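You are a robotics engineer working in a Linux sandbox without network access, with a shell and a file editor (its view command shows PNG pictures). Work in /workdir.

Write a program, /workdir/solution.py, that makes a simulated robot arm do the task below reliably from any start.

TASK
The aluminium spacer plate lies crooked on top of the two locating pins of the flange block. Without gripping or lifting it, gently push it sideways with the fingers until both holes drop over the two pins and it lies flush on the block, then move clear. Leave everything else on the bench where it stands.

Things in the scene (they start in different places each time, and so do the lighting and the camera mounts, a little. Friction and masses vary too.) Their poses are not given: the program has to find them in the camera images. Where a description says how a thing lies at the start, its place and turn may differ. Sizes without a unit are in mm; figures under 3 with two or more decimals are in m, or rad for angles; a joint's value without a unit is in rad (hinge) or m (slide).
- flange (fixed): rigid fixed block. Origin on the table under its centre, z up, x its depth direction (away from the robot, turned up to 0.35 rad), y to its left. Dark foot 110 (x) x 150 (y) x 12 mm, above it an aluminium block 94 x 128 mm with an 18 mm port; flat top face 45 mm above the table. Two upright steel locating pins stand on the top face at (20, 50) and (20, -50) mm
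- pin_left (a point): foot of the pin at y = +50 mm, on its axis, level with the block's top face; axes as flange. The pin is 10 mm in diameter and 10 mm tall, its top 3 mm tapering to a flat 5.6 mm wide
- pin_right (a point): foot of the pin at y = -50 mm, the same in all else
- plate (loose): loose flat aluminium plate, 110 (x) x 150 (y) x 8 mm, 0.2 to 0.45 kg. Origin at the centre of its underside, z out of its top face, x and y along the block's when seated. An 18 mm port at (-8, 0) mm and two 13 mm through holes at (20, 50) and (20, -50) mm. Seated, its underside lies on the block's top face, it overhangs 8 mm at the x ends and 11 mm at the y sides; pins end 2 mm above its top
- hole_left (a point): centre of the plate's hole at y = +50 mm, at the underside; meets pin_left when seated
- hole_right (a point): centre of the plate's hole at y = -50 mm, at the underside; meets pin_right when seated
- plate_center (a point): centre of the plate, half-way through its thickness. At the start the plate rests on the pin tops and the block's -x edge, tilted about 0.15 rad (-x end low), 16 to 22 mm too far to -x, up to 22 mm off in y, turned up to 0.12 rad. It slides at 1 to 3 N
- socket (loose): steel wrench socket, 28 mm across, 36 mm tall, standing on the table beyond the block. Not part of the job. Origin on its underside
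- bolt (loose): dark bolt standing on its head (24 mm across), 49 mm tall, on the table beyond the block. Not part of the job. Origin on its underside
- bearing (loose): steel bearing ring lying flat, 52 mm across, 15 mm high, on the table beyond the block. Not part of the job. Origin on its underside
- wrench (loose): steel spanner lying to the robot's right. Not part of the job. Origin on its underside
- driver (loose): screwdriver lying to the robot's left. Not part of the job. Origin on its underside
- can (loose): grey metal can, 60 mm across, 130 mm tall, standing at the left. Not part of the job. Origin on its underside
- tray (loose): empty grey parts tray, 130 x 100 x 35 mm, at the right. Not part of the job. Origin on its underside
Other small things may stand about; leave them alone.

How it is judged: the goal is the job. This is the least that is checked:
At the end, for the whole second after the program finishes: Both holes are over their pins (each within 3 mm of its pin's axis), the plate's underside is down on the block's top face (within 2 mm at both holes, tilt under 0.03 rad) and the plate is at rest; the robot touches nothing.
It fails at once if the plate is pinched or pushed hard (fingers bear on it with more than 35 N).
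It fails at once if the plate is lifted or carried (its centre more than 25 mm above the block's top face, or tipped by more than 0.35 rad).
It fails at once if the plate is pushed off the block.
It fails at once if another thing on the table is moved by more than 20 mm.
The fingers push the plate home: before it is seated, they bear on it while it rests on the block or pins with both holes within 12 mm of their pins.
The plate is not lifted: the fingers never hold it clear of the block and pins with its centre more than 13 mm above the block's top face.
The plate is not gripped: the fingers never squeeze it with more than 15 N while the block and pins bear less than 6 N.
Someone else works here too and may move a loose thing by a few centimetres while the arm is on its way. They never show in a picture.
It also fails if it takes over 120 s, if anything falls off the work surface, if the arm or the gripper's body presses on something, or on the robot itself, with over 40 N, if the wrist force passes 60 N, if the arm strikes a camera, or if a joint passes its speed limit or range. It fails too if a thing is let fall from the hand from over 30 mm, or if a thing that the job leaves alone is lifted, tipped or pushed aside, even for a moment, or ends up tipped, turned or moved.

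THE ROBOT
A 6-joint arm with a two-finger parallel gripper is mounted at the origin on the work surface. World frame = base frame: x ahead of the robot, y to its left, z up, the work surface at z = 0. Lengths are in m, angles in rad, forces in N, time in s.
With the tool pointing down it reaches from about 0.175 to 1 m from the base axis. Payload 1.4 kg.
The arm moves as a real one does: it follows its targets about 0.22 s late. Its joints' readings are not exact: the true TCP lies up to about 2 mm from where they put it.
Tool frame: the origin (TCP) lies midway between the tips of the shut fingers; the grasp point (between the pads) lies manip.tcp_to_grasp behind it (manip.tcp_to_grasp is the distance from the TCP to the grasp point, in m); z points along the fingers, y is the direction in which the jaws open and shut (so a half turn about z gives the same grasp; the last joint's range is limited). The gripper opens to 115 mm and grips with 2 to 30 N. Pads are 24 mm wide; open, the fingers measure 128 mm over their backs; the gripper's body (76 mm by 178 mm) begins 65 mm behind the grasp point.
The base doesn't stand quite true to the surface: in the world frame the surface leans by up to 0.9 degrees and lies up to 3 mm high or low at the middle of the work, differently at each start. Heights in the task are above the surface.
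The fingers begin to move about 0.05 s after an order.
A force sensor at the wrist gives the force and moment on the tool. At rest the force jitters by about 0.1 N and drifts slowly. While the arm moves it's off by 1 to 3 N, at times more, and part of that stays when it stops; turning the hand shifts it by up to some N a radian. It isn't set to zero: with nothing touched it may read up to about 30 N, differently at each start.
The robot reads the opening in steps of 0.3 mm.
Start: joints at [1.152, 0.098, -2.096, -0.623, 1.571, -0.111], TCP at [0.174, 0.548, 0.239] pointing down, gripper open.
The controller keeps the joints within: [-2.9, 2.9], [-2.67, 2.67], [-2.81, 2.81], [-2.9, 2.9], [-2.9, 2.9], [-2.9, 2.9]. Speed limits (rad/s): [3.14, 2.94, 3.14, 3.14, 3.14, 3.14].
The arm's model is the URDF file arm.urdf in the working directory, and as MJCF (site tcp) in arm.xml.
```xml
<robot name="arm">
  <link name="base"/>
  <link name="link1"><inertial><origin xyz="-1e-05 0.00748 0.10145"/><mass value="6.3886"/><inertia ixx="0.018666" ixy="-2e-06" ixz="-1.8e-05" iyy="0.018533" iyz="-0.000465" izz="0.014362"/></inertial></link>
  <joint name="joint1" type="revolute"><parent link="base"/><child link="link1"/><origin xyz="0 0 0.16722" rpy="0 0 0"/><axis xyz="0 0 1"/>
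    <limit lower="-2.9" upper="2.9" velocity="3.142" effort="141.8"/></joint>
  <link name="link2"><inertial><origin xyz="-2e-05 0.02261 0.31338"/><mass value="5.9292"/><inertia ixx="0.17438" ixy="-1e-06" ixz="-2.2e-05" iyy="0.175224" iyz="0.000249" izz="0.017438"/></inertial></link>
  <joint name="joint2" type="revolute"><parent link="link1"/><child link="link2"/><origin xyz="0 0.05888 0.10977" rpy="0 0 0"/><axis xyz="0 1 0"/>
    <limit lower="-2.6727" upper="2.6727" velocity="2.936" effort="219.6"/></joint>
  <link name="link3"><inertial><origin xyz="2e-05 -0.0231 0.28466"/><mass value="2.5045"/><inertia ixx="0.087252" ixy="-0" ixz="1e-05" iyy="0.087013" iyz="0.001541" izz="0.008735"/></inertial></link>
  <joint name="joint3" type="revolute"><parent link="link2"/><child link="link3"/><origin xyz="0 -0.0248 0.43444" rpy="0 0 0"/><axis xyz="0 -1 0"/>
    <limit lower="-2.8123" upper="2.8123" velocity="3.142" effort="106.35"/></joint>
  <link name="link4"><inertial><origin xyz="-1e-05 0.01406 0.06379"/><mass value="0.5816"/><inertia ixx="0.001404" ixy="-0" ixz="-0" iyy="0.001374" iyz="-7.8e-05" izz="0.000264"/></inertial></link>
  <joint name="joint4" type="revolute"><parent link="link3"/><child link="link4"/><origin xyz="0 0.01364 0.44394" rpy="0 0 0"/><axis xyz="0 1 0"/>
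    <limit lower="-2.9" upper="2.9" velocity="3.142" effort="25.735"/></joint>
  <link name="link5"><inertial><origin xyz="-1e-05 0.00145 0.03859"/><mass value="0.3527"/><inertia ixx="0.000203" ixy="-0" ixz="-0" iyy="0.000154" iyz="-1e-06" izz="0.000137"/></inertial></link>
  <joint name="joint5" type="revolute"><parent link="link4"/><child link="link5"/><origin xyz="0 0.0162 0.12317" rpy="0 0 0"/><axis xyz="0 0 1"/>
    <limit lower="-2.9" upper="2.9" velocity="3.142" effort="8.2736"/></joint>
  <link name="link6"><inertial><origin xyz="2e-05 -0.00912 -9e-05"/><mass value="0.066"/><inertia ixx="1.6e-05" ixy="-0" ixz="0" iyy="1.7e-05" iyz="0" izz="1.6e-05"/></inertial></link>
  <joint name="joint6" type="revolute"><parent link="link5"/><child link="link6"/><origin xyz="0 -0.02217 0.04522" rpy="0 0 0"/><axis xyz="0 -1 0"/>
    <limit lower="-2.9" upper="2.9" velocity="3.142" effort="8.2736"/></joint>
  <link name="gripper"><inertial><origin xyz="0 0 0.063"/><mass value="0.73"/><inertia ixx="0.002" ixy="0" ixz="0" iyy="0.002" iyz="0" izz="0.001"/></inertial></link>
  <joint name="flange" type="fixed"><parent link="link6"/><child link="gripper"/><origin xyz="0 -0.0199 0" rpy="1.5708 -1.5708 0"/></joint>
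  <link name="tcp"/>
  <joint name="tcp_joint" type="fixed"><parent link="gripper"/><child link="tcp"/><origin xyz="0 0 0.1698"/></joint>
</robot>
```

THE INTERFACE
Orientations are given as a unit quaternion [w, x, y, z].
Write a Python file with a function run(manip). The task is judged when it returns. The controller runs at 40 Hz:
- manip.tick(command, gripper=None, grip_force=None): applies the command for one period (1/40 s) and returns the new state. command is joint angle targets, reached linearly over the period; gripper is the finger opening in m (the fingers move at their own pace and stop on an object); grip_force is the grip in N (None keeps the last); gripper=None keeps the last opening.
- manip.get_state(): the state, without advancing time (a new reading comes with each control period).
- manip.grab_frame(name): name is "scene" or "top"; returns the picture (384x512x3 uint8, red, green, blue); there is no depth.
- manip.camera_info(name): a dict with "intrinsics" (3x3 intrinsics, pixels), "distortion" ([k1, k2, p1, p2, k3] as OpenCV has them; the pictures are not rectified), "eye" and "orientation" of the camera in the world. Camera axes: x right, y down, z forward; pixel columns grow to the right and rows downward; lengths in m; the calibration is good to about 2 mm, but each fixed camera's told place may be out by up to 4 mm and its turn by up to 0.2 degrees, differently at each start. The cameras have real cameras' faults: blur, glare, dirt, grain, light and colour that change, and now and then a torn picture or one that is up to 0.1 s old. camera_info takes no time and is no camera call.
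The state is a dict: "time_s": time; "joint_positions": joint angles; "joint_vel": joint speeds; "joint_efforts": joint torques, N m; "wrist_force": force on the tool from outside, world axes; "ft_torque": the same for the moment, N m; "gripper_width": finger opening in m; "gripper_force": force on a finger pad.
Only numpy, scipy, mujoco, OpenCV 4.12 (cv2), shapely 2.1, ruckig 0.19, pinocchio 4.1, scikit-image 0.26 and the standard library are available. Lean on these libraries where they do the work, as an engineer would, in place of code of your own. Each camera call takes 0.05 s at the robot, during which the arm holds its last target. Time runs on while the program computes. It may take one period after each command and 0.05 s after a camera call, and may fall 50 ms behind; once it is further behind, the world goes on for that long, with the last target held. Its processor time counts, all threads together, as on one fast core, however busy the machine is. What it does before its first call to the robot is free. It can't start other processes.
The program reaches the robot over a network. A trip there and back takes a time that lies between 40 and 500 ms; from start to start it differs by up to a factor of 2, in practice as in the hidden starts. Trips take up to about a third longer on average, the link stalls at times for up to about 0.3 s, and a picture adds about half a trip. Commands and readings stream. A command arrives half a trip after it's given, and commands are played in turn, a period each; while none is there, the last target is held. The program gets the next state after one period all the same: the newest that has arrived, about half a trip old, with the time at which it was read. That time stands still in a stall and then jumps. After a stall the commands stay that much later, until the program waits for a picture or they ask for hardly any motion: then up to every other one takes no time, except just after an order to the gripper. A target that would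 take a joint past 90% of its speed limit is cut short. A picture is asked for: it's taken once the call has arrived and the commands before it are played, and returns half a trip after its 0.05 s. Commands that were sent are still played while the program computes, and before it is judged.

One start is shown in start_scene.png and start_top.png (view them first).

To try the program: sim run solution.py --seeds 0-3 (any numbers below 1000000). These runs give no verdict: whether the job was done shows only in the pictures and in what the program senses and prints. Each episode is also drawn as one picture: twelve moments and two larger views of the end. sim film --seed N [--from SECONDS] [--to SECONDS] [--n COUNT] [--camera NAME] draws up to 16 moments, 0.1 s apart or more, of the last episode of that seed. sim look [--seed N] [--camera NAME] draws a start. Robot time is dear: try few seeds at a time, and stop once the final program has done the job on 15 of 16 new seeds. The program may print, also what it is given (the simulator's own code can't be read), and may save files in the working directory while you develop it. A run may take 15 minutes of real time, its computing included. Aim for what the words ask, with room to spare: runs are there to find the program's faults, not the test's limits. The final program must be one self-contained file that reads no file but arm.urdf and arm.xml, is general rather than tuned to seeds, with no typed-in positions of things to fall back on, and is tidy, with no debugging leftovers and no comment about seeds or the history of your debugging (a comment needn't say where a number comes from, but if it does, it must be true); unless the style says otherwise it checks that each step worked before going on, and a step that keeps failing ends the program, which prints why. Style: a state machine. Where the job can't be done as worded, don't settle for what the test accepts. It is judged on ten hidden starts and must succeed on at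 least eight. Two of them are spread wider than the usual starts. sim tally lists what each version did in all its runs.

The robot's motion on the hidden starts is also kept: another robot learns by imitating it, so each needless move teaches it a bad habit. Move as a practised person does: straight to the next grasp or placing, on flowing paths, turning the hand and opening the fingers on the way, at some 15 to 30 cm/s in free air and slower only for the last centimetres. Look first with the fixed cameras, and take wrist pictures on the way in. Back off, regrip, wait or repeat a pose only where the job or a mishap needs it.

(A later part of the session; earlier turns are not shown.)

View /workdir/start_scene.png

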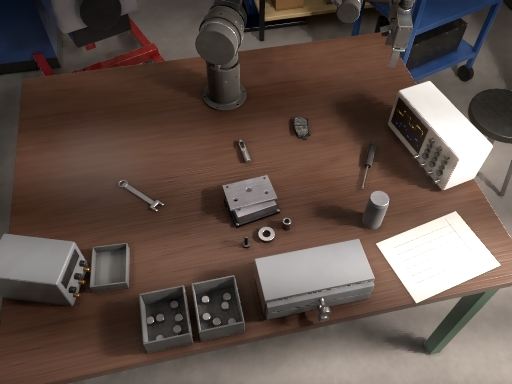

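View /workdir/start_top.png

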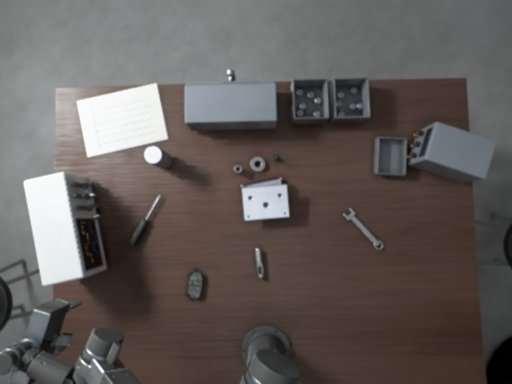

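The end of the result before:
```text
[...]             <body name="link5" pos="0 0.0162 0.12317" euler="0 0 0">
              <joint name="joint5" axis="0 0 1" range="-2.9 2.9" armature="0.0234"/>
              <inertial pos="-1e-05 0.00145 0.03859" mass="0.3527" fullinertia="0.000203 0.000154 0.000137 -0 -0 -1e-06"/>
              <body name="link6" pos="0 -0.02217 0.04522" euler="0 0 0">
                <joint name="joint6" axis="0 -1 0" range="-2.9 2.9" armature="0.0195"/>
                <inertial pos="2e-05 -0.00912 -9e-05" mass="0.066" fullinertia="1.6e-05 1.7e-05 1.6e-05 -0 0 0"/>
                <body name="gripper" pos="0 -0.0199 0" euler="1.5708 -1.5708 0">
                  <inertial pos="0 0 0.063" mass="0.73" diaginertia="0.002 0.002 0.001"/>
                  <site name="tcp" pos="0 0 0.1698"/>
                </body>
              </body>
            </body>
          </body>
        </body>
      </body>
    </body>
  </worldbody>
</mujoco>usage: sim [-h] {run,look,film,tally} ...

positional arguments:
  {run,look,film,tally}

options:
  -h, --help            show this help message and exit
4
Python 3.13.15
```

```bash
cd /workdir; for c in run look film tally; do sim $c -h; done; ls pics; python -c "
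import cv2
for n,(x,y) in dict(scene=(252,205),top=(265,197)).items():
    im=cv2.imread(f'start_{n}.png'); print(im.shape)
    cv2.imwrite(f'/tmp/{n}.png',cv2.resize(im[y-45:y+45,x-45:x+45],None,fx=8,fy=8,interpolation=cv2.INTER_CUBIC))
import numpy as np
cv2.imwrite('/tmp/a.png',np.hstack([cv2.imread('/tmp/scene.png'),cv2.imread('/tmp/top.png')]))
"
```

View /tmp/a.png

```text
usage: sim run [-h] [--seeds SEEDS] [--film] program

positional arguments:
  program

options:
  -h, --help     show this help message and exit
  --seeds SEEDS
  --film
usage: sim look [-h] [--seed SEED] [--camera CAMERA]

options:
  -h, --help       show this help message and exit
  --seed SEED
  --camera CAMERA
usage: sim film [-h] [--seed SEED] [--from START] [--to STOP] [--n N]
                [--camera CAMERA]

options:
  -h, --help       show this help message and exit
  --seed SEED
  --from START
  --to STOP
  --n N
  --camera CAMERA
usage: sim tally [-h] [program]

positional arguments:
  program

options:
  -h, --help  show this help message and exit
(384, 512, 3)
(384, 512, 3)
```

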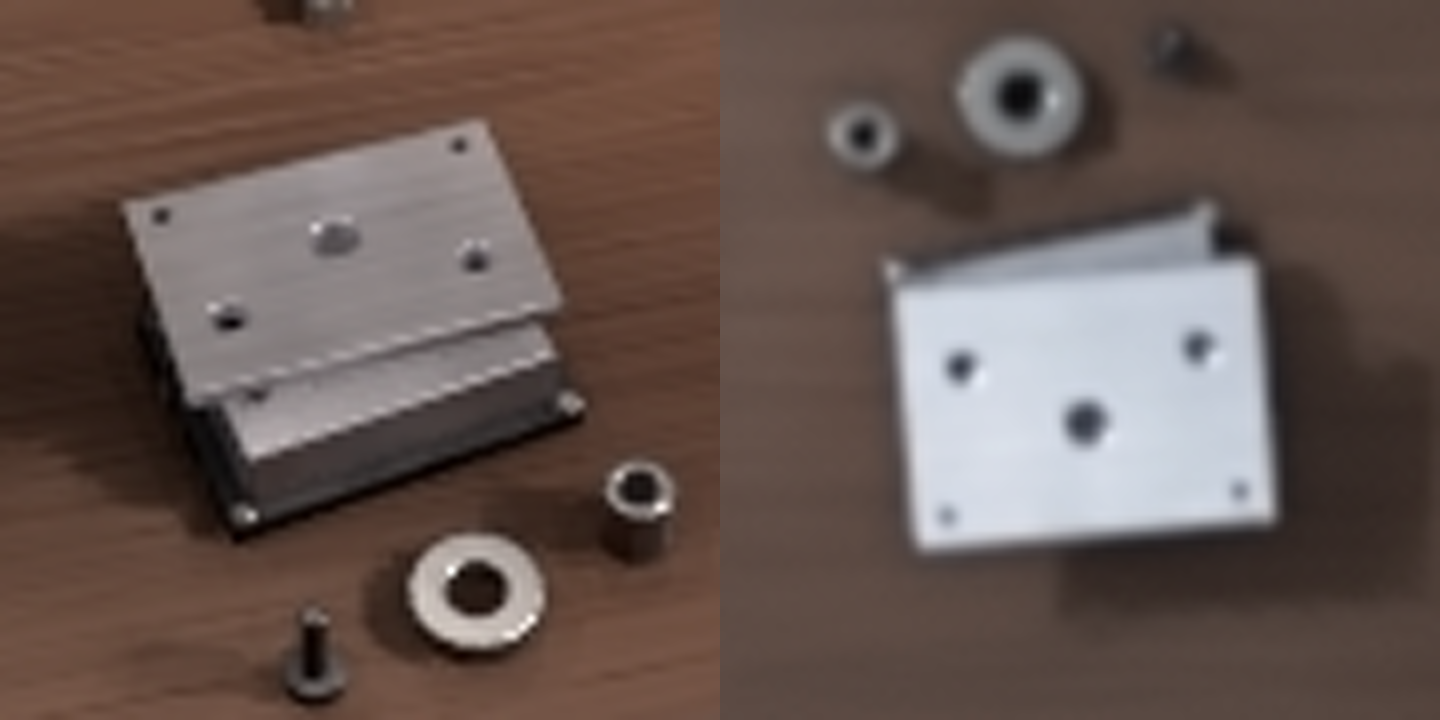

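```bash
cd /workdir; mkdir -p data; cat > probe.py <<'E'
import numpy as np, pickle, time
def run(manip):
    d={'info':{n:manip.camera_info(n) for n in('scene','top')},'scene':[],'top':[],'t':[]}
    s=manip.get_state(); print(s, manip.tcp_to_grasp, [a for a in dir(manip) if a[0]!='_'])
    for i in range(3):
        for n in('scene','top'):
            d[n].append(manip.grab_frame(n)); d['t'].append(manip.get_state()['time_s'])
    print(d['info'],d['t'])
    k=int(abs(d['info']['top']['eye'][0])*1e7)
    pickle.dump(d,open(f'data/p_{time.time():.0f}_{k}.pkl','wb'))
E
time sim run probe.py --seeds 0-3; ls data pics; time sim look --seed 5; sim look --seed 5 --camera top
```

```text
seed 0: ran (3.35 s)
  peaks (forces smoothed over 0.04 s; joint_speed as a share of its limit): {'wrist_N': 0.02, 'joint_speed': 0.0}
  printed:
    {'time_s': 0.0, 'joint_positions': array([ 1.15158538,  0.09790834, -2.09712243, -0.622415  ,  1.57080495,
           -0.11143956]), 'joint_vel': array([ 0.0014829 , -0.00087574, -0.00295331, -0.00253276, -0.00261126,
           -0.00023745]), 'joint_efforts': array([-1.66085280e-02, -2.12658679e+01,  1.40432019e+01, -2.28136373e+00,
           -1.02253296e-02,  2.98026826e-03]), 'wrist_force': array([  4.78345376,   9.23636891, -15.47363303]), 'ft_torque': array([ 0.235002  , -0.28657604, -0.09690602]), 'gripper_force': 0.0, 'gripper_width': 0.115232} 0.0115 ['IKError', 'camera_info', 'get_state', 'grab_frame', 'tcp_to_grasp', 'tick']
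    {'scene': {'intrinsics': array([[484.32,   0.  , 262.3 ],
           [  0.  , 484.32, 195.9 ],
           [  0.  ,   0.  ,   1.  ]]), 'distortion': array([0.0334, 0.    , 0.    , 0.    , 0.    ]), 'eye': array([ 1.38329235, -0.18832171,  1.31628975]), 'orientation': array([-0.23440615,  0.74406861,  0.59891362, -0.18088157])}, 'top': {'intrinsics': array([[340.928,   0.   , 255.5  ],
           [  0.   , 340.928, 191.5  ],
           [  0.   ,   0.   ,   1.   ]]), 'distortion': array([-0.05,  0.06,  0.  ,  0.  ,  0.  ]), 'eye': array([ 0.45456218, -0.00991511,  1.20064374]), 'orientation': array([ 0.03420183, -0.70417808,  0.7085606 , -0.03008902])}} [0.2417, 0.5917, 0.9333, 1.2667, 1.6083, 1.95]
seed 1: ran (3.27 s)
  peaks (forces smoothed over 0.04 s; joint_speed as a share of its limit): {'wrist_N': 0.02, 'joint_speed': 0.0}
  printed:
    {'time_s': 0.0, 'joint_positions': array([ 1.15161054,  0.09858777, -2.09715767, -0.62243114,  1.57081252,
           -0.11139071]), 'joint_vel': array([-0.00067715,  0.00056015, -0.00238885, -0.00086917,  0.00377636,
            0.00275224]), 'joint_efforts': array([-2.29364642e-01, -1.74980219e+01,  1.41600489e+01, -2.28958262e+00,
           -7.07201102e-03,  6.94064941e-03]), 'wrist_force': array([ 1.38720951, -8.77494762, -3.9892666 ]), 'ft_torque': array([-0.08571925,  0.03967416, -0.09573827]), 'gripper_force': 0.0, 'gripper_width': 0.115232} 0.0115 ['IKError', 'camera_info', 'get_state', 'grab_frame', 'tcp_to_grasp', 'tick']
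    {'scene': {'intrinsics': array([[484.32,   0.  , 262.3 ],
           [  0.  , 484.32, 195.9 ],
           [  0.  ,   0.  ,   1.  ]]), 'distortion': array([0.0334, 0.    , 0.    , 0.    , 0.    ]), 'eye': array([ 1.40068887, -0.1982765 ,  1.26855334]), 'orientation': array([-0.24417259,  0.75120674,  0.58360531, -0.18834284])}, 'top': {'intrinsics': array([[340.928,   0.   , 255.5  ],
           [  0.   , 340.928, 191.5  ],
           [  0.   ,   0.   ,   1.   ]]), 'distortion': array([-0.05,  0.06,  0.  ,  0.  ,  0.  ]), 'eye': array([0.45439458, 0.01093146, 1.22187027]), 'orientation': array([ 0.03099663, -0.6992479 ,  0.71351667, -0.03139335])}} [0.2417, 0.5667, 0.9, 1.225, 1.55, 1.875]
seed 2: ran (3.53 s)
  peaks (forces smoothed over 0.04 s; joint_speed as a share of its limit): {'wrist_N': 0.02, 'joint_speed': 0.0}
  printed:
    {'time_s': 0.0, 'joint_positions': array([ 1.15162691,  0.09860545, -2.09713194, -0.62242062,  1.57078909,
           -0.11137583]), 'joint_vel': array([-0.0009423 , -0.00134645,  0.00194519,  0.00098769,  0.00179802,
           -0.00225313]), 'joint_efforts': array([ 3.79483241e-02, -1.79470242e+01,  1.40064802e+01, -2.27736132e+00,
           -8.24325611e-03, -5.61885712e-03]), 'wrist_force': array([ -0.35726587,  -3.36875625, -13.27097606]), 'ft_torque': array([ 0.10644518,  0.18570162, -0.04792128]), 'gripper_force': 0.0, 'gripper_width': 0.115232} 0.0115 ['IKError', 'camera_info', 'get_state', 'grab_frame', 'tcp_to_grasp', 'tick']
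    {'scene': {'intrinsics': array([[484.32,   0.  , 262.3 ],
           [  0.  , 484.32, 195.9 ],
           [  0.  ,   0.  ,   1.  ]]), 'distortion': array([0.0334, 0.    , 0.    , 0.    , 0.    ]), 'eye': array([ 1.39944957, -0.18634169,  1.30286596]), 'orientation': array([-0.23038243,  0.74569479,  0.59692908, -0.18584638])}, 'top': {'intrinsics': array([[340.928,   0.   , 255.5  ],
           [  0.   , 340.928, 191.5  ],
           [  0.   ,   0.   ,   1.   ]]), 'distortion': array([-0.05,  0.06,  0.  ,  0.  ,  0.  ]), 'eye': array([0.44566647, 0.01510686, 1.22304044]), 'orientation': array([-0.02908982,  0.71174063, -0.70069432,  0.04008146])}} [0.2583, 0.6417, 1.0083, 1.3833, 1.75, 2.1333]
seed 3: ran (3.73 s)
  peaks (forces smoothed over 0.04 s; joint_speed as a share of its limit): {'wrist_N': 0.02, 'joint_speed': 0.0}
  printed:
    {'time_s': 0.0, 'joint_positions': array([ 1.1516018 ,  0.09792634, -2.09573062, -0.62243074,  1.57082881,
           -0.11140055]), 'joint_vel': array([-0.0014691 ,  0.00170115,  0.00023226,  0.00170813, -0.00067852,
           -0.00175449]), 'joint_efforts': array([ 2.67679135e-01, -2.13785116e+01,  1.51430500e+01, -2.27360925e+00,
            5.06339100e-03, -1.01042110e-03]), 'wrist_force': array([ 4.35038941, -0.02892935,  0.38393267]), 'ft_torque': array([-0.00884491, -0.05535304, -0.02280253]), 'gripper_force': 0.0, 'gripper_width': 0.115232} 0.0115 ['IKError', 'camera_info', 'get_state', 'grab_frame', 'tcp_to_grasp', 'tick']
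    {'scene': {'intrinsics': array([[484.32,   0.  , 262.3 ],
           [  0.  , 484.32, 195.9 ],
           [  0.  ,   0.  ,   1.  ]]), 'distortion': array([0.0334, 0.    , 0.    , 0.    , 0.    ]), 'eye': array([ 1.38197318, -0.1943244 ,  1.31360918]), 'orientation': array([-0.22761736,  0.7477622 ,  0.59729044, -0.17968349])}, 'top': {'intrinsics': array([[340.928,   0.   , 255.5  ],
           [  0.   , 340.928, 191.5  ],
           [  0.   ,   0.   ,   1.   ]]), 'distortion': array([-0.05,  0.06,  0.  ,  0.  ,  0.  ]), 'eye': array([0.44394716, 0.00563459, 1.22128226]), 'orientation': array([-0.03374873,  0.71456496, -0.69836114,  0.02344465])}} [0.2833, 0.7, 1.1, 1.5083, 1.9167, 2.3167]
4 run
data:
p_1799218610_4456664.pkl
p_1799218610_4543945.pkl
p_1799218610_4545621.pkl
p_1799218611_4439471.pkl

pics:
picture: /workdir/pics/look_1.png
picture: /workdir/pics/look_2.png

real	0m8.368s
user	0m0.027s
sys	0m0.004s

real	0m2.244s
user	0m0.028s
sys	0m0.004s
```

```bash
cd /workdir; cat > view.py <<'E'
import cv2,pickle,glob,sys,numpy as np
from scipy.spatial.transform import Rotation as R
rows=[]
for f in sorted(glob.glob('data/p_*'))[int(sys.argv[1]):int(sys.argv[2])]:
    d=pickle.load(open(f,'rb')); r=[]
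    for n in('scene','top'):
        c=d['info'][n]; Rm=R.from_quat(c['orientation'],scalar_first=True).as_matrix()
        p=Rm.T@(np.array([.54,0,.04])-c['eye']); u=(c['intrinsics']@p/p[2]).astype(int)
        im=d[n][0][u[1]-60:u[1]+60,u[0]-80:u[0]+80,::-1]
        r.append(cv2.resize(im,None,fx=4,fy=4,interpolation=cv2.INTER_CUBIC))
    rows.append(np.hstack(r))
cv2.imwrite('/tmp/a.png',np.vstack(rows))
E
python view.py 0 4; ls -la pics; python -c "
import cv2;print(cv2.imread('pics/look_1.png').shape)"
```

View /tmp/a.png

View /workdir/pics/look_1.png

```text
total 592
drwxr-xr-x 2 agent agent   4096 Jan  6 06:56 .
drwxr-xr-x 4 agent agent   4096 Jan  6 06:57 ..
-rw-r--r-- 1 agent agent 405520 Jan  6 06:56 look_1.png
-rw-r--r-- 1 agent agent 188114 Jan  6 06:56 look_2.png
(384, 512, 3)
```

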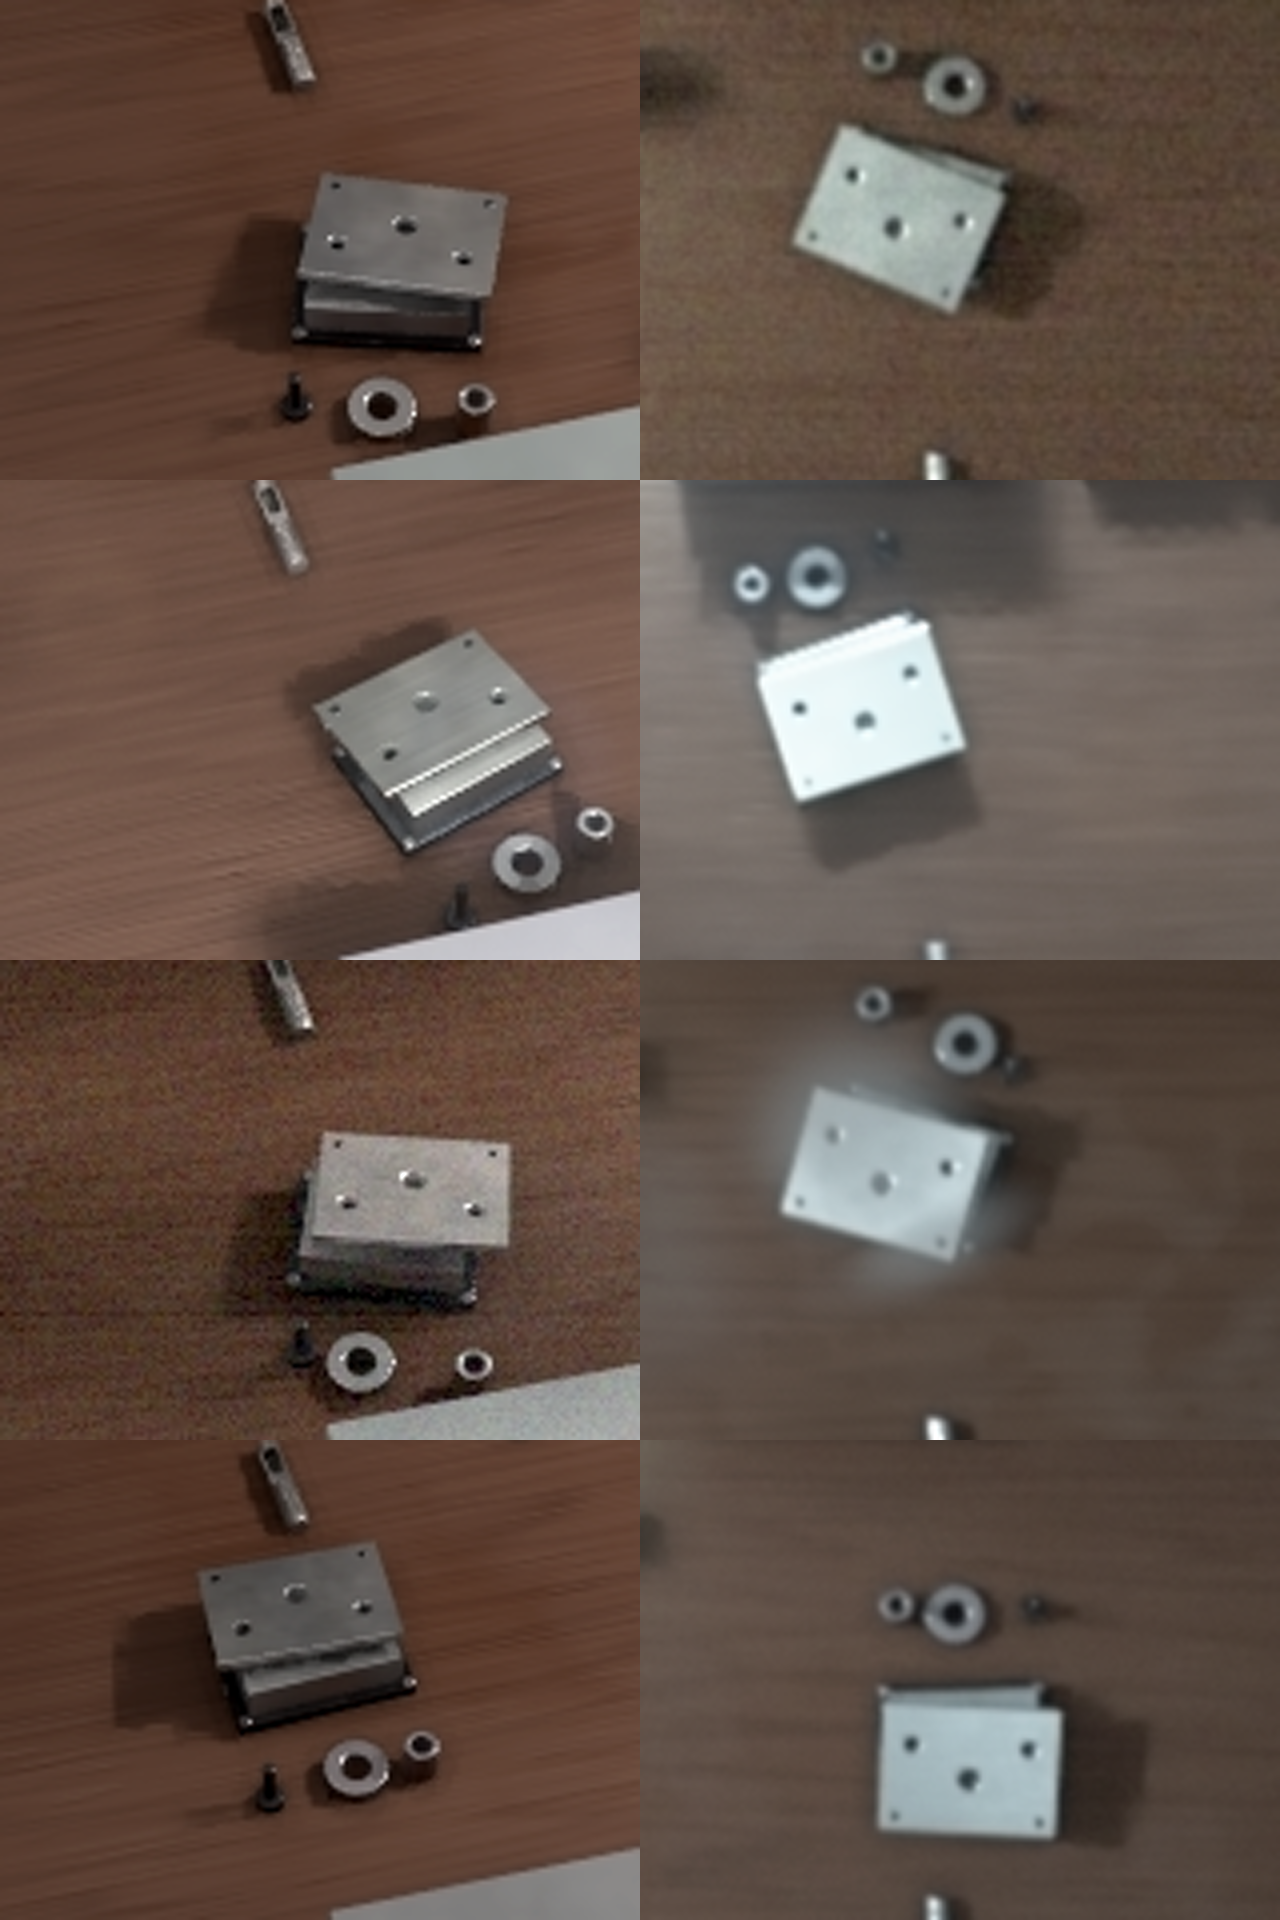

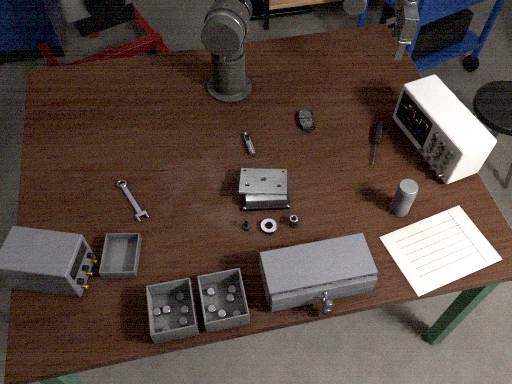

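```bash
cd /workdir; sim film --seed 0 --n 2; sim film --seed 0 --n 1 --camera foo; sim look --seed 0 --camera foo; ls -la pics; python -c "
import cv2,numpy as np,pickle,glob
ims=[]
for f in sorted(glob.glob('data/p_*'))[:2]:
    d=pickle.load(open(f,'rb'))
    ims.append(np.hstack([cv2.resize(d['scene'][0][0:110,350:460,::-1],None,fx=6,fy=6,interpolation=cv2.INTER_CUBIC),cv2.resize(d['top'][0][274:384,0:110,::-1],None,fx=6,fy=6,interpolation=cv2.INTER_CUBIC)]))
cv2.imwrite('/tmp/a.png',np.vstack(ims))"
```

View /tmp/a.png

```text
picture: /workdir/pics/part_0_0.png
total 960
drwxr-xr-x 2 agent agent   4096 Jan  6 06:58 .
drwxr-xr-x 4 agent agent   4096 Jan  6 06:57 ..
-rw-r--r-- 1 agent agent 405520 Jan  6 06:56 look_1.png
-rw-r--r-- 1 agent agent 188114 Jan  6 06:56 look_2.png
-rw-r--r-- 1 agent agent 374225 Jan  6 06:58 part_0_0.png
refused: cameras: scene, top
refused: cameras: scene, top
```

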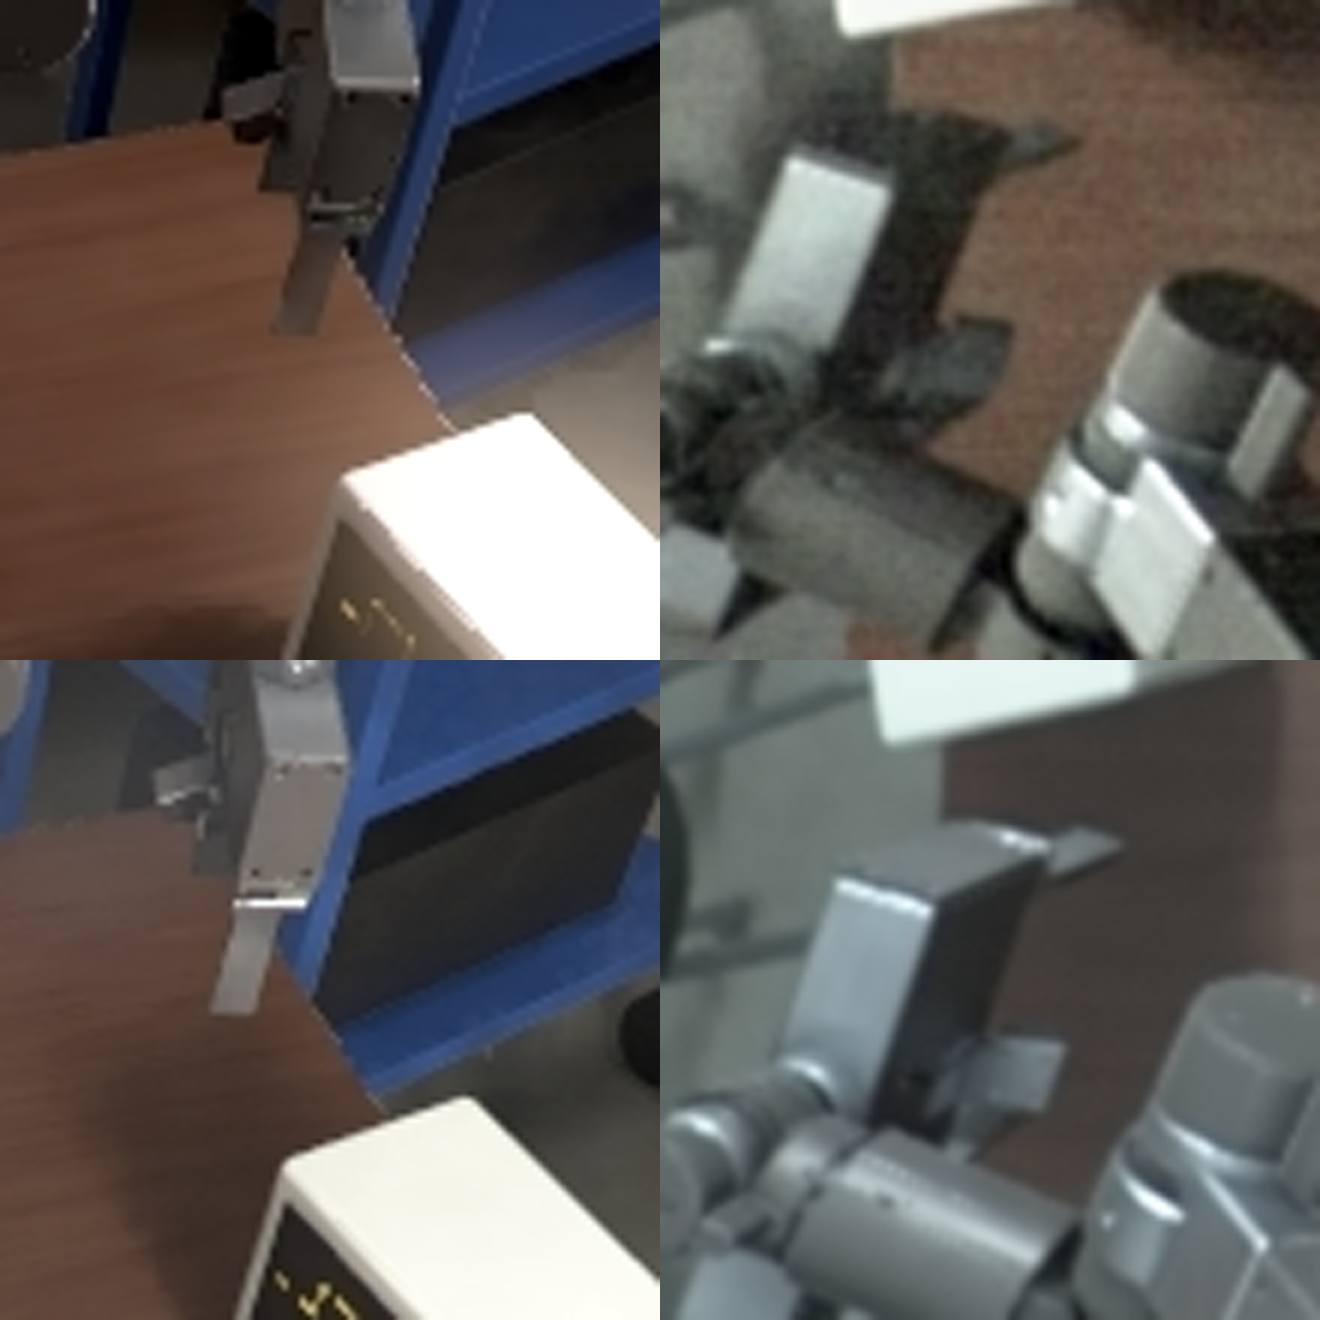

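View /workdir/pics/part_0_0.png

```bash
cd /workdir; for s in 4 5 6 7 8 9 10 11; do sim look --seed $s >/dev/null; done; ls pics; python -c "
import cv2,numpy as np
ims=[cv2.resize(cv2.imread(f'pics/look_{i}.png')[150:250,200:330],None,fx=4,fy=4,interpolation=cv2.INTER_CUBIC) for i in range(3,11)]
cv2.imwrite('/tmp/a.png',np.vstack([np.hstack(ims[i:i+2]) for i in range(0,8,2)]))
import mujoco
m=mujoco.MjModel.from_xml_path('arm.xml');d=mujoco.MjData(m);d.qpos[:]=[1.152, 0.098, -2.096, -0.623, 1.571, -0.111];mujoco.mj_forward(m,d);print(d.site_xpos,d.site_xmat.reshape(3,3))"
```

View /tmp/a.png

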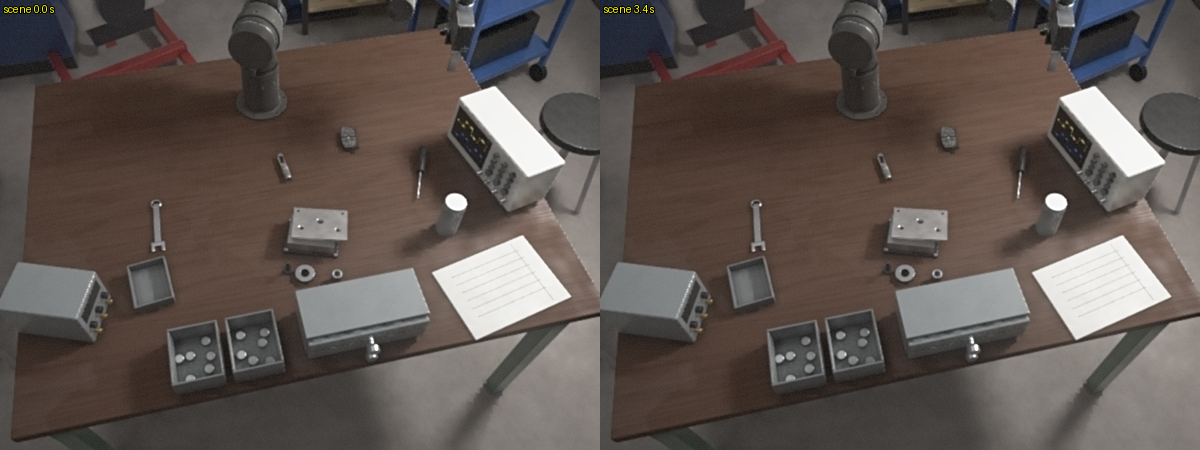

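```text
look_1.png
look_10.png
look_11.png
look_2.png
look_4.png
look_5.png
look_6.png
look_7.png
look_8.png
look_9.png
part_0_0.png
[ WARN:0@0.007] global loadsave.cpp:275 findDecoder imread_('pics/look_3.png'): can't open/read file: check file path/integrity
Traceback (most recent call last):
  File "<string>", line 3, in <module>
    ims=[cv2.resize(cv2.imread(f'pics/look_{i}.png')[150:250,200:330],None,fx=4,fy=4,interpolation=cv2.INTER_CUBIC) for i in range(3,11)]
                    ~~~~~~~~~~~~~~~~~~~~~~~~~~~~~~~~^^^^^^^^^^^^^^^^^
TypeError: 'NoneType' object is not subscriptable
```

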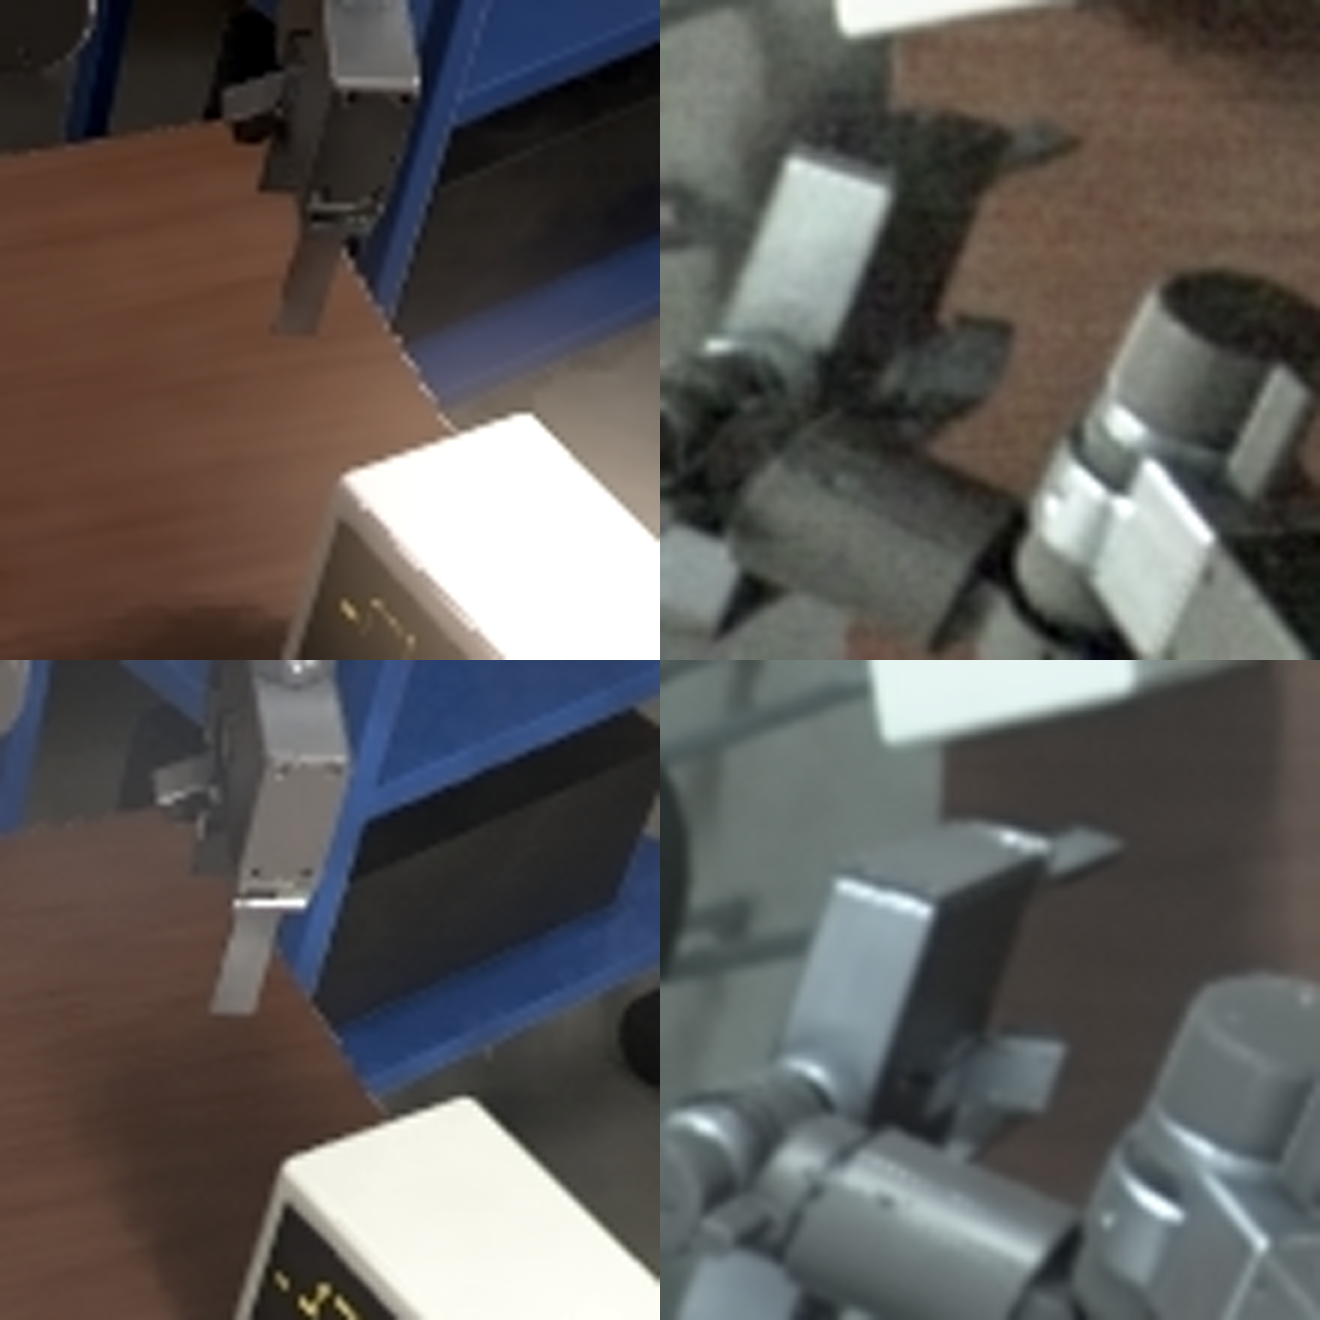

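```bash
cd /workdir; sed -i 's/^    s=manip.*$//; s/^    print(d.*$//' probe.py; sim run probe.py --seeds 4-15 | grep -c ran; python -c "
import cv2,pickle,glob,sys,numpy as np
from scipy.spatial.transform import Rotation as R
r=[]
for f in sorted(glob.glob('data/p_*'))[4:]:
    d=pickle.load(open(f,'rb'))
    for n in('scene','top'):
        c=d['info'][n]; Rm=R.from_quat(c['orientation'],scalar_first=True).as_matrix()
        p=Rm.T@(np.array([.54,0,.04])-c['eye']); u=(c['intrinsics']@p/p[2]).astype(int)
        im=np.mean(d[n],0).astype(np.uint8)[u[1]-40:u[1]+45,u[0]-55:u[0]+55,::-1]
        r.append(cv2.resize(im,None,fx=4,fy=4,interpolation=cv2.INTER_CUBIC))
cv2.imwrite('/tmp/a.png',np.vstack([np.hstack(r[i:i+4]) for i in range(0,24,4)]))
import mujoco
m=mujoco.MjModel.from_xml_path('arm.xml');d=mujoco.MjData(m);d.qpos[:]=[1.152, 0.098, -2.096, -0.623, 1.571, -0.111];mujoco.mj_forward(m,d);print(d.site_xpos,d.site_xmat.reshape(3,3))"
```

View /tmp/a.png

```text
12
[[0.17390528 0.54797472 0.23834025]] [[ 3.02962762e-01  9.53002356e-01 -2.72398120e-04]
 [ 9.53002378e-01 -3.02962798e-01 -1.02132763e-04]
 [-1.79859260e-04 -2.28653632e-04 -9.99999958e-01]]
```

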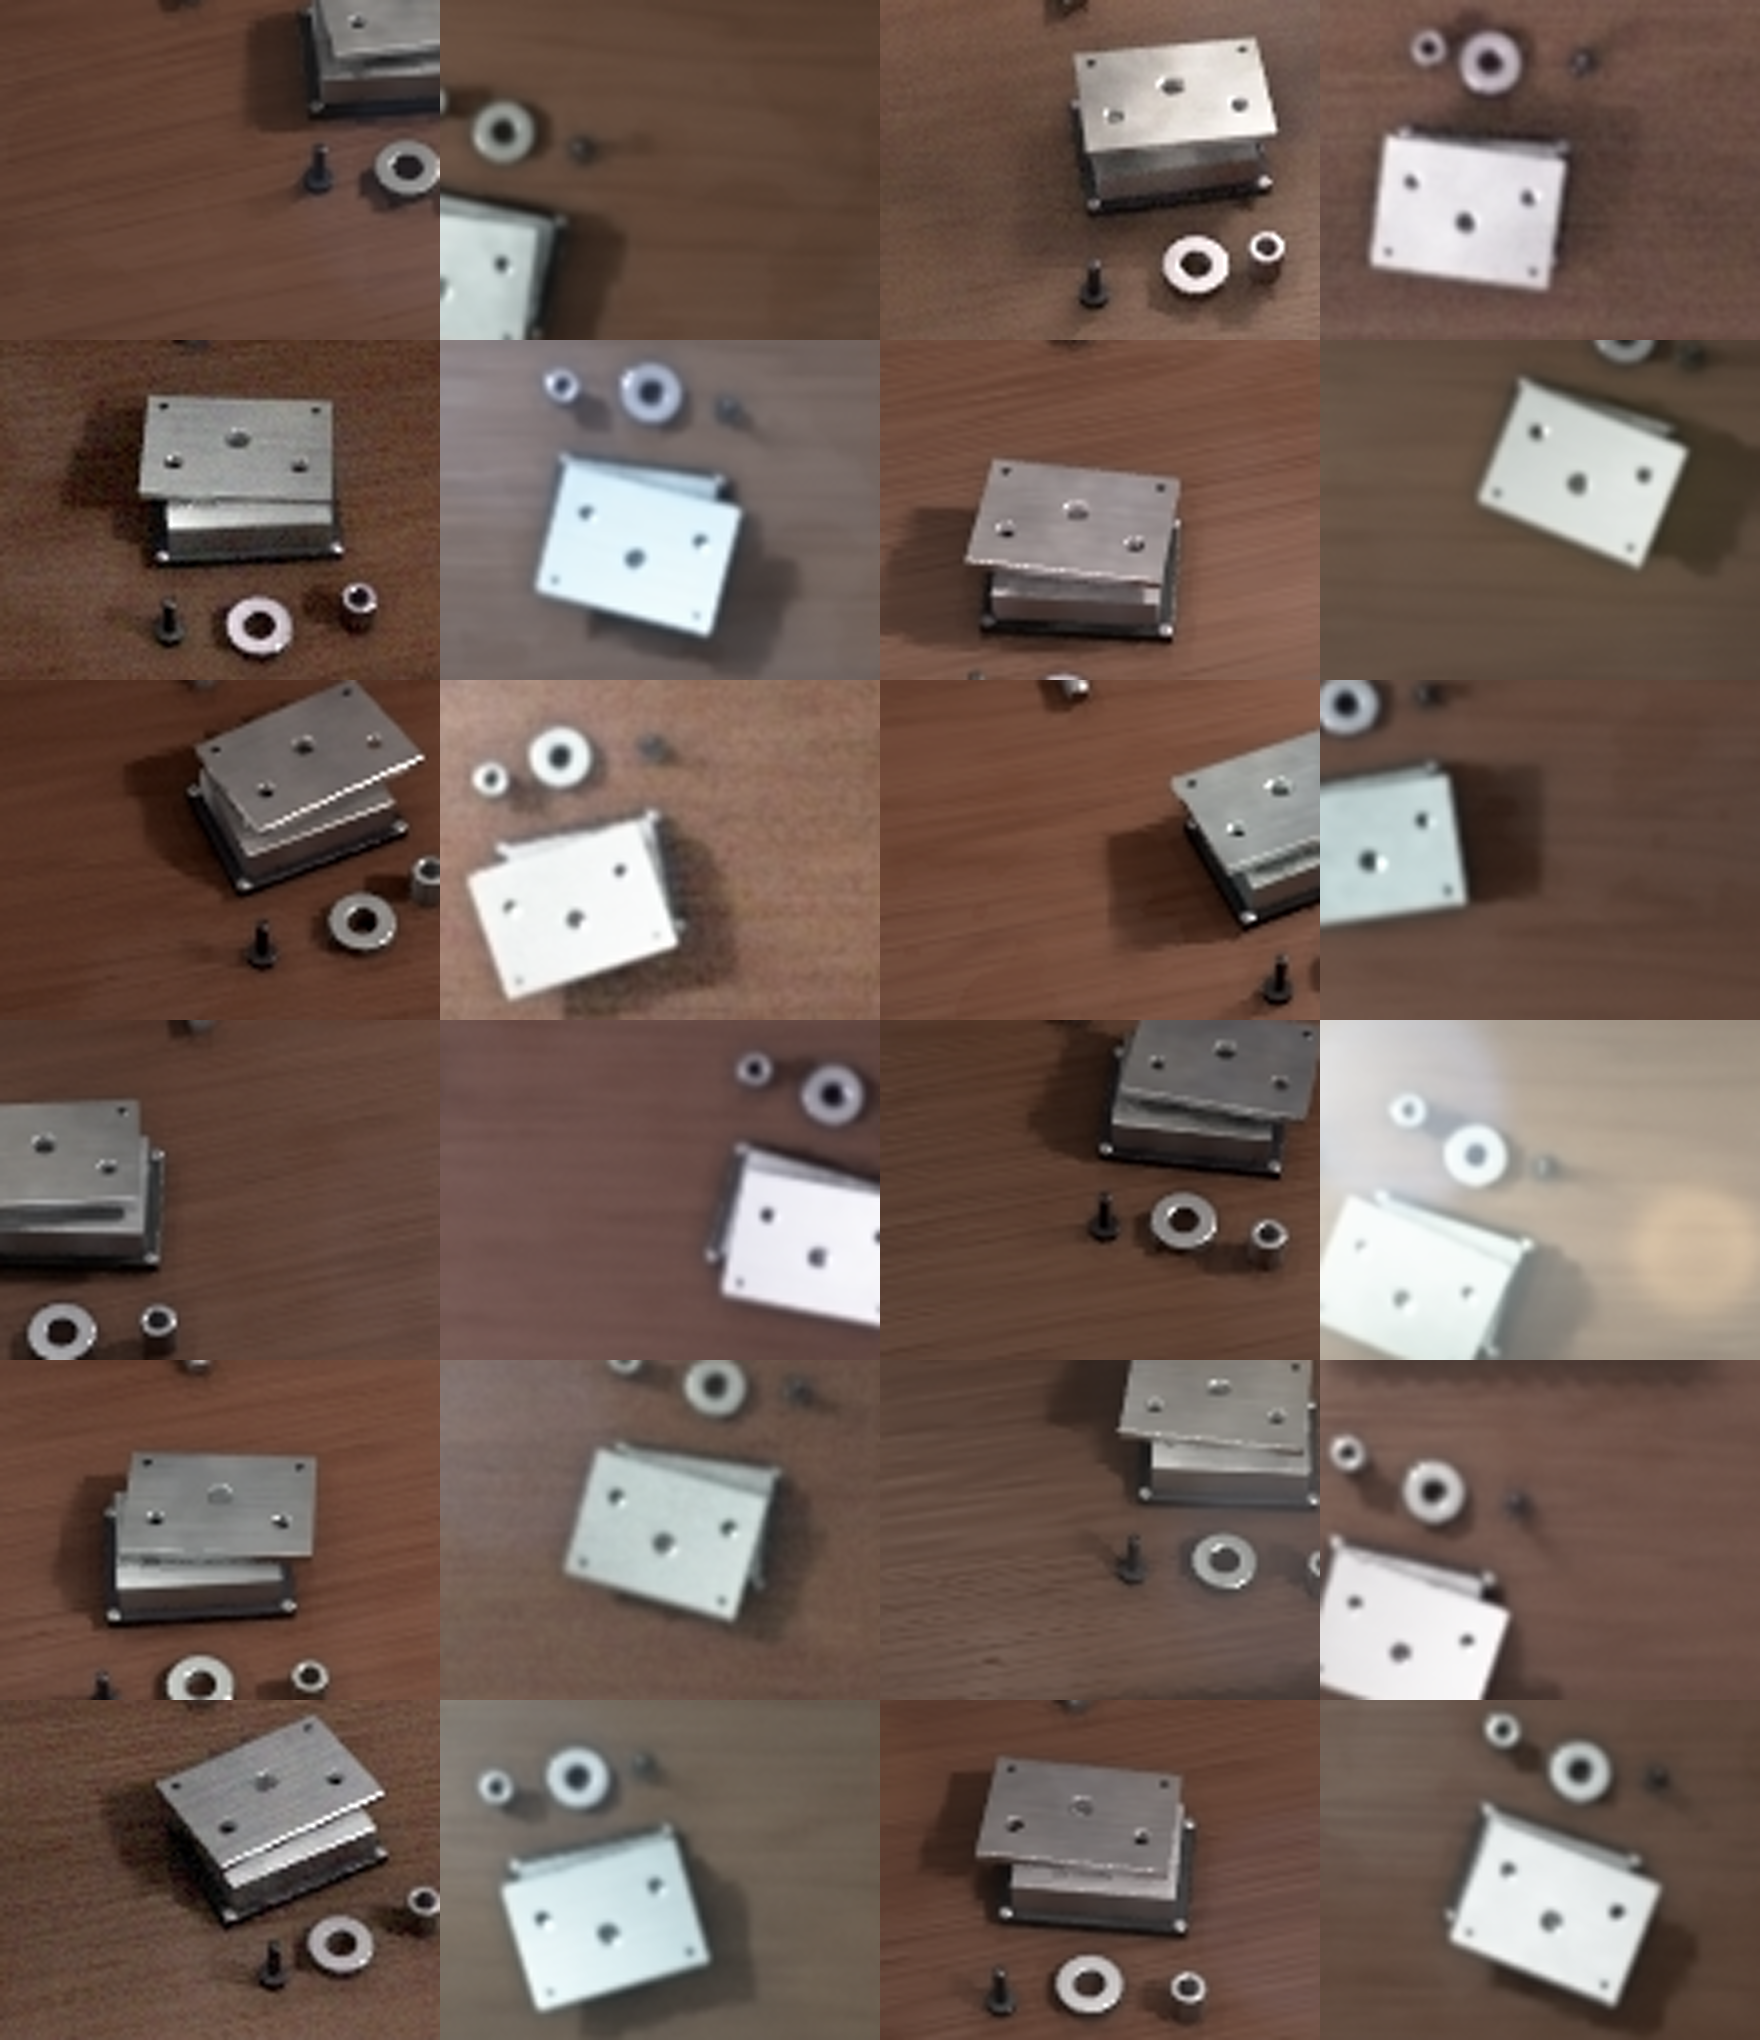

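```bash
cd /workdir; cat > common.py <<'E'
import cv2,pickle,glob,sys,numpy as np
from scipy.spatial.transform import Rotation as R
def load(): return [pickle.load(open(f,'rb')) for f in sorted(glob.glob('data/p_*'))]
def proj(c,P):
    Rm=R.from_quat(c['orientation'],scalar_first=True).as_matrix()
    p=(P-c['eye'])@Rm; x=p[...,:2]/p[...,2:]; r2=(x**2).sum(-1,keepdims=True); k=c['distortion']
    return x*(1+k[0]*r2+k[1]*r2*r2)*c['intrinsics'][0,0]+c['intrinsics'][:2,2]
E
python -c "
from common import *
r=[]
for d in load():
    X,Y=np.meshgrid(np.arange(.8,.2,-.002),np.arange(.5,-.3,-.002),indexing='ij')
    u=proj(d['info']['top'],np.dstack([X,Y,0*X+.13])).astype('f4')
    im=cv2.remap(d['top'][0][...,::-1].copy(),u,None,1)
    im[::50]//=2; im[:,::50]//=2
    r.append(im)
cv2.imwrite('/tmp/a.png',np.vstack([np.hstack(r[i:i+4]) for i in range(0,16,4)]))"
```

View /tmp/a.png

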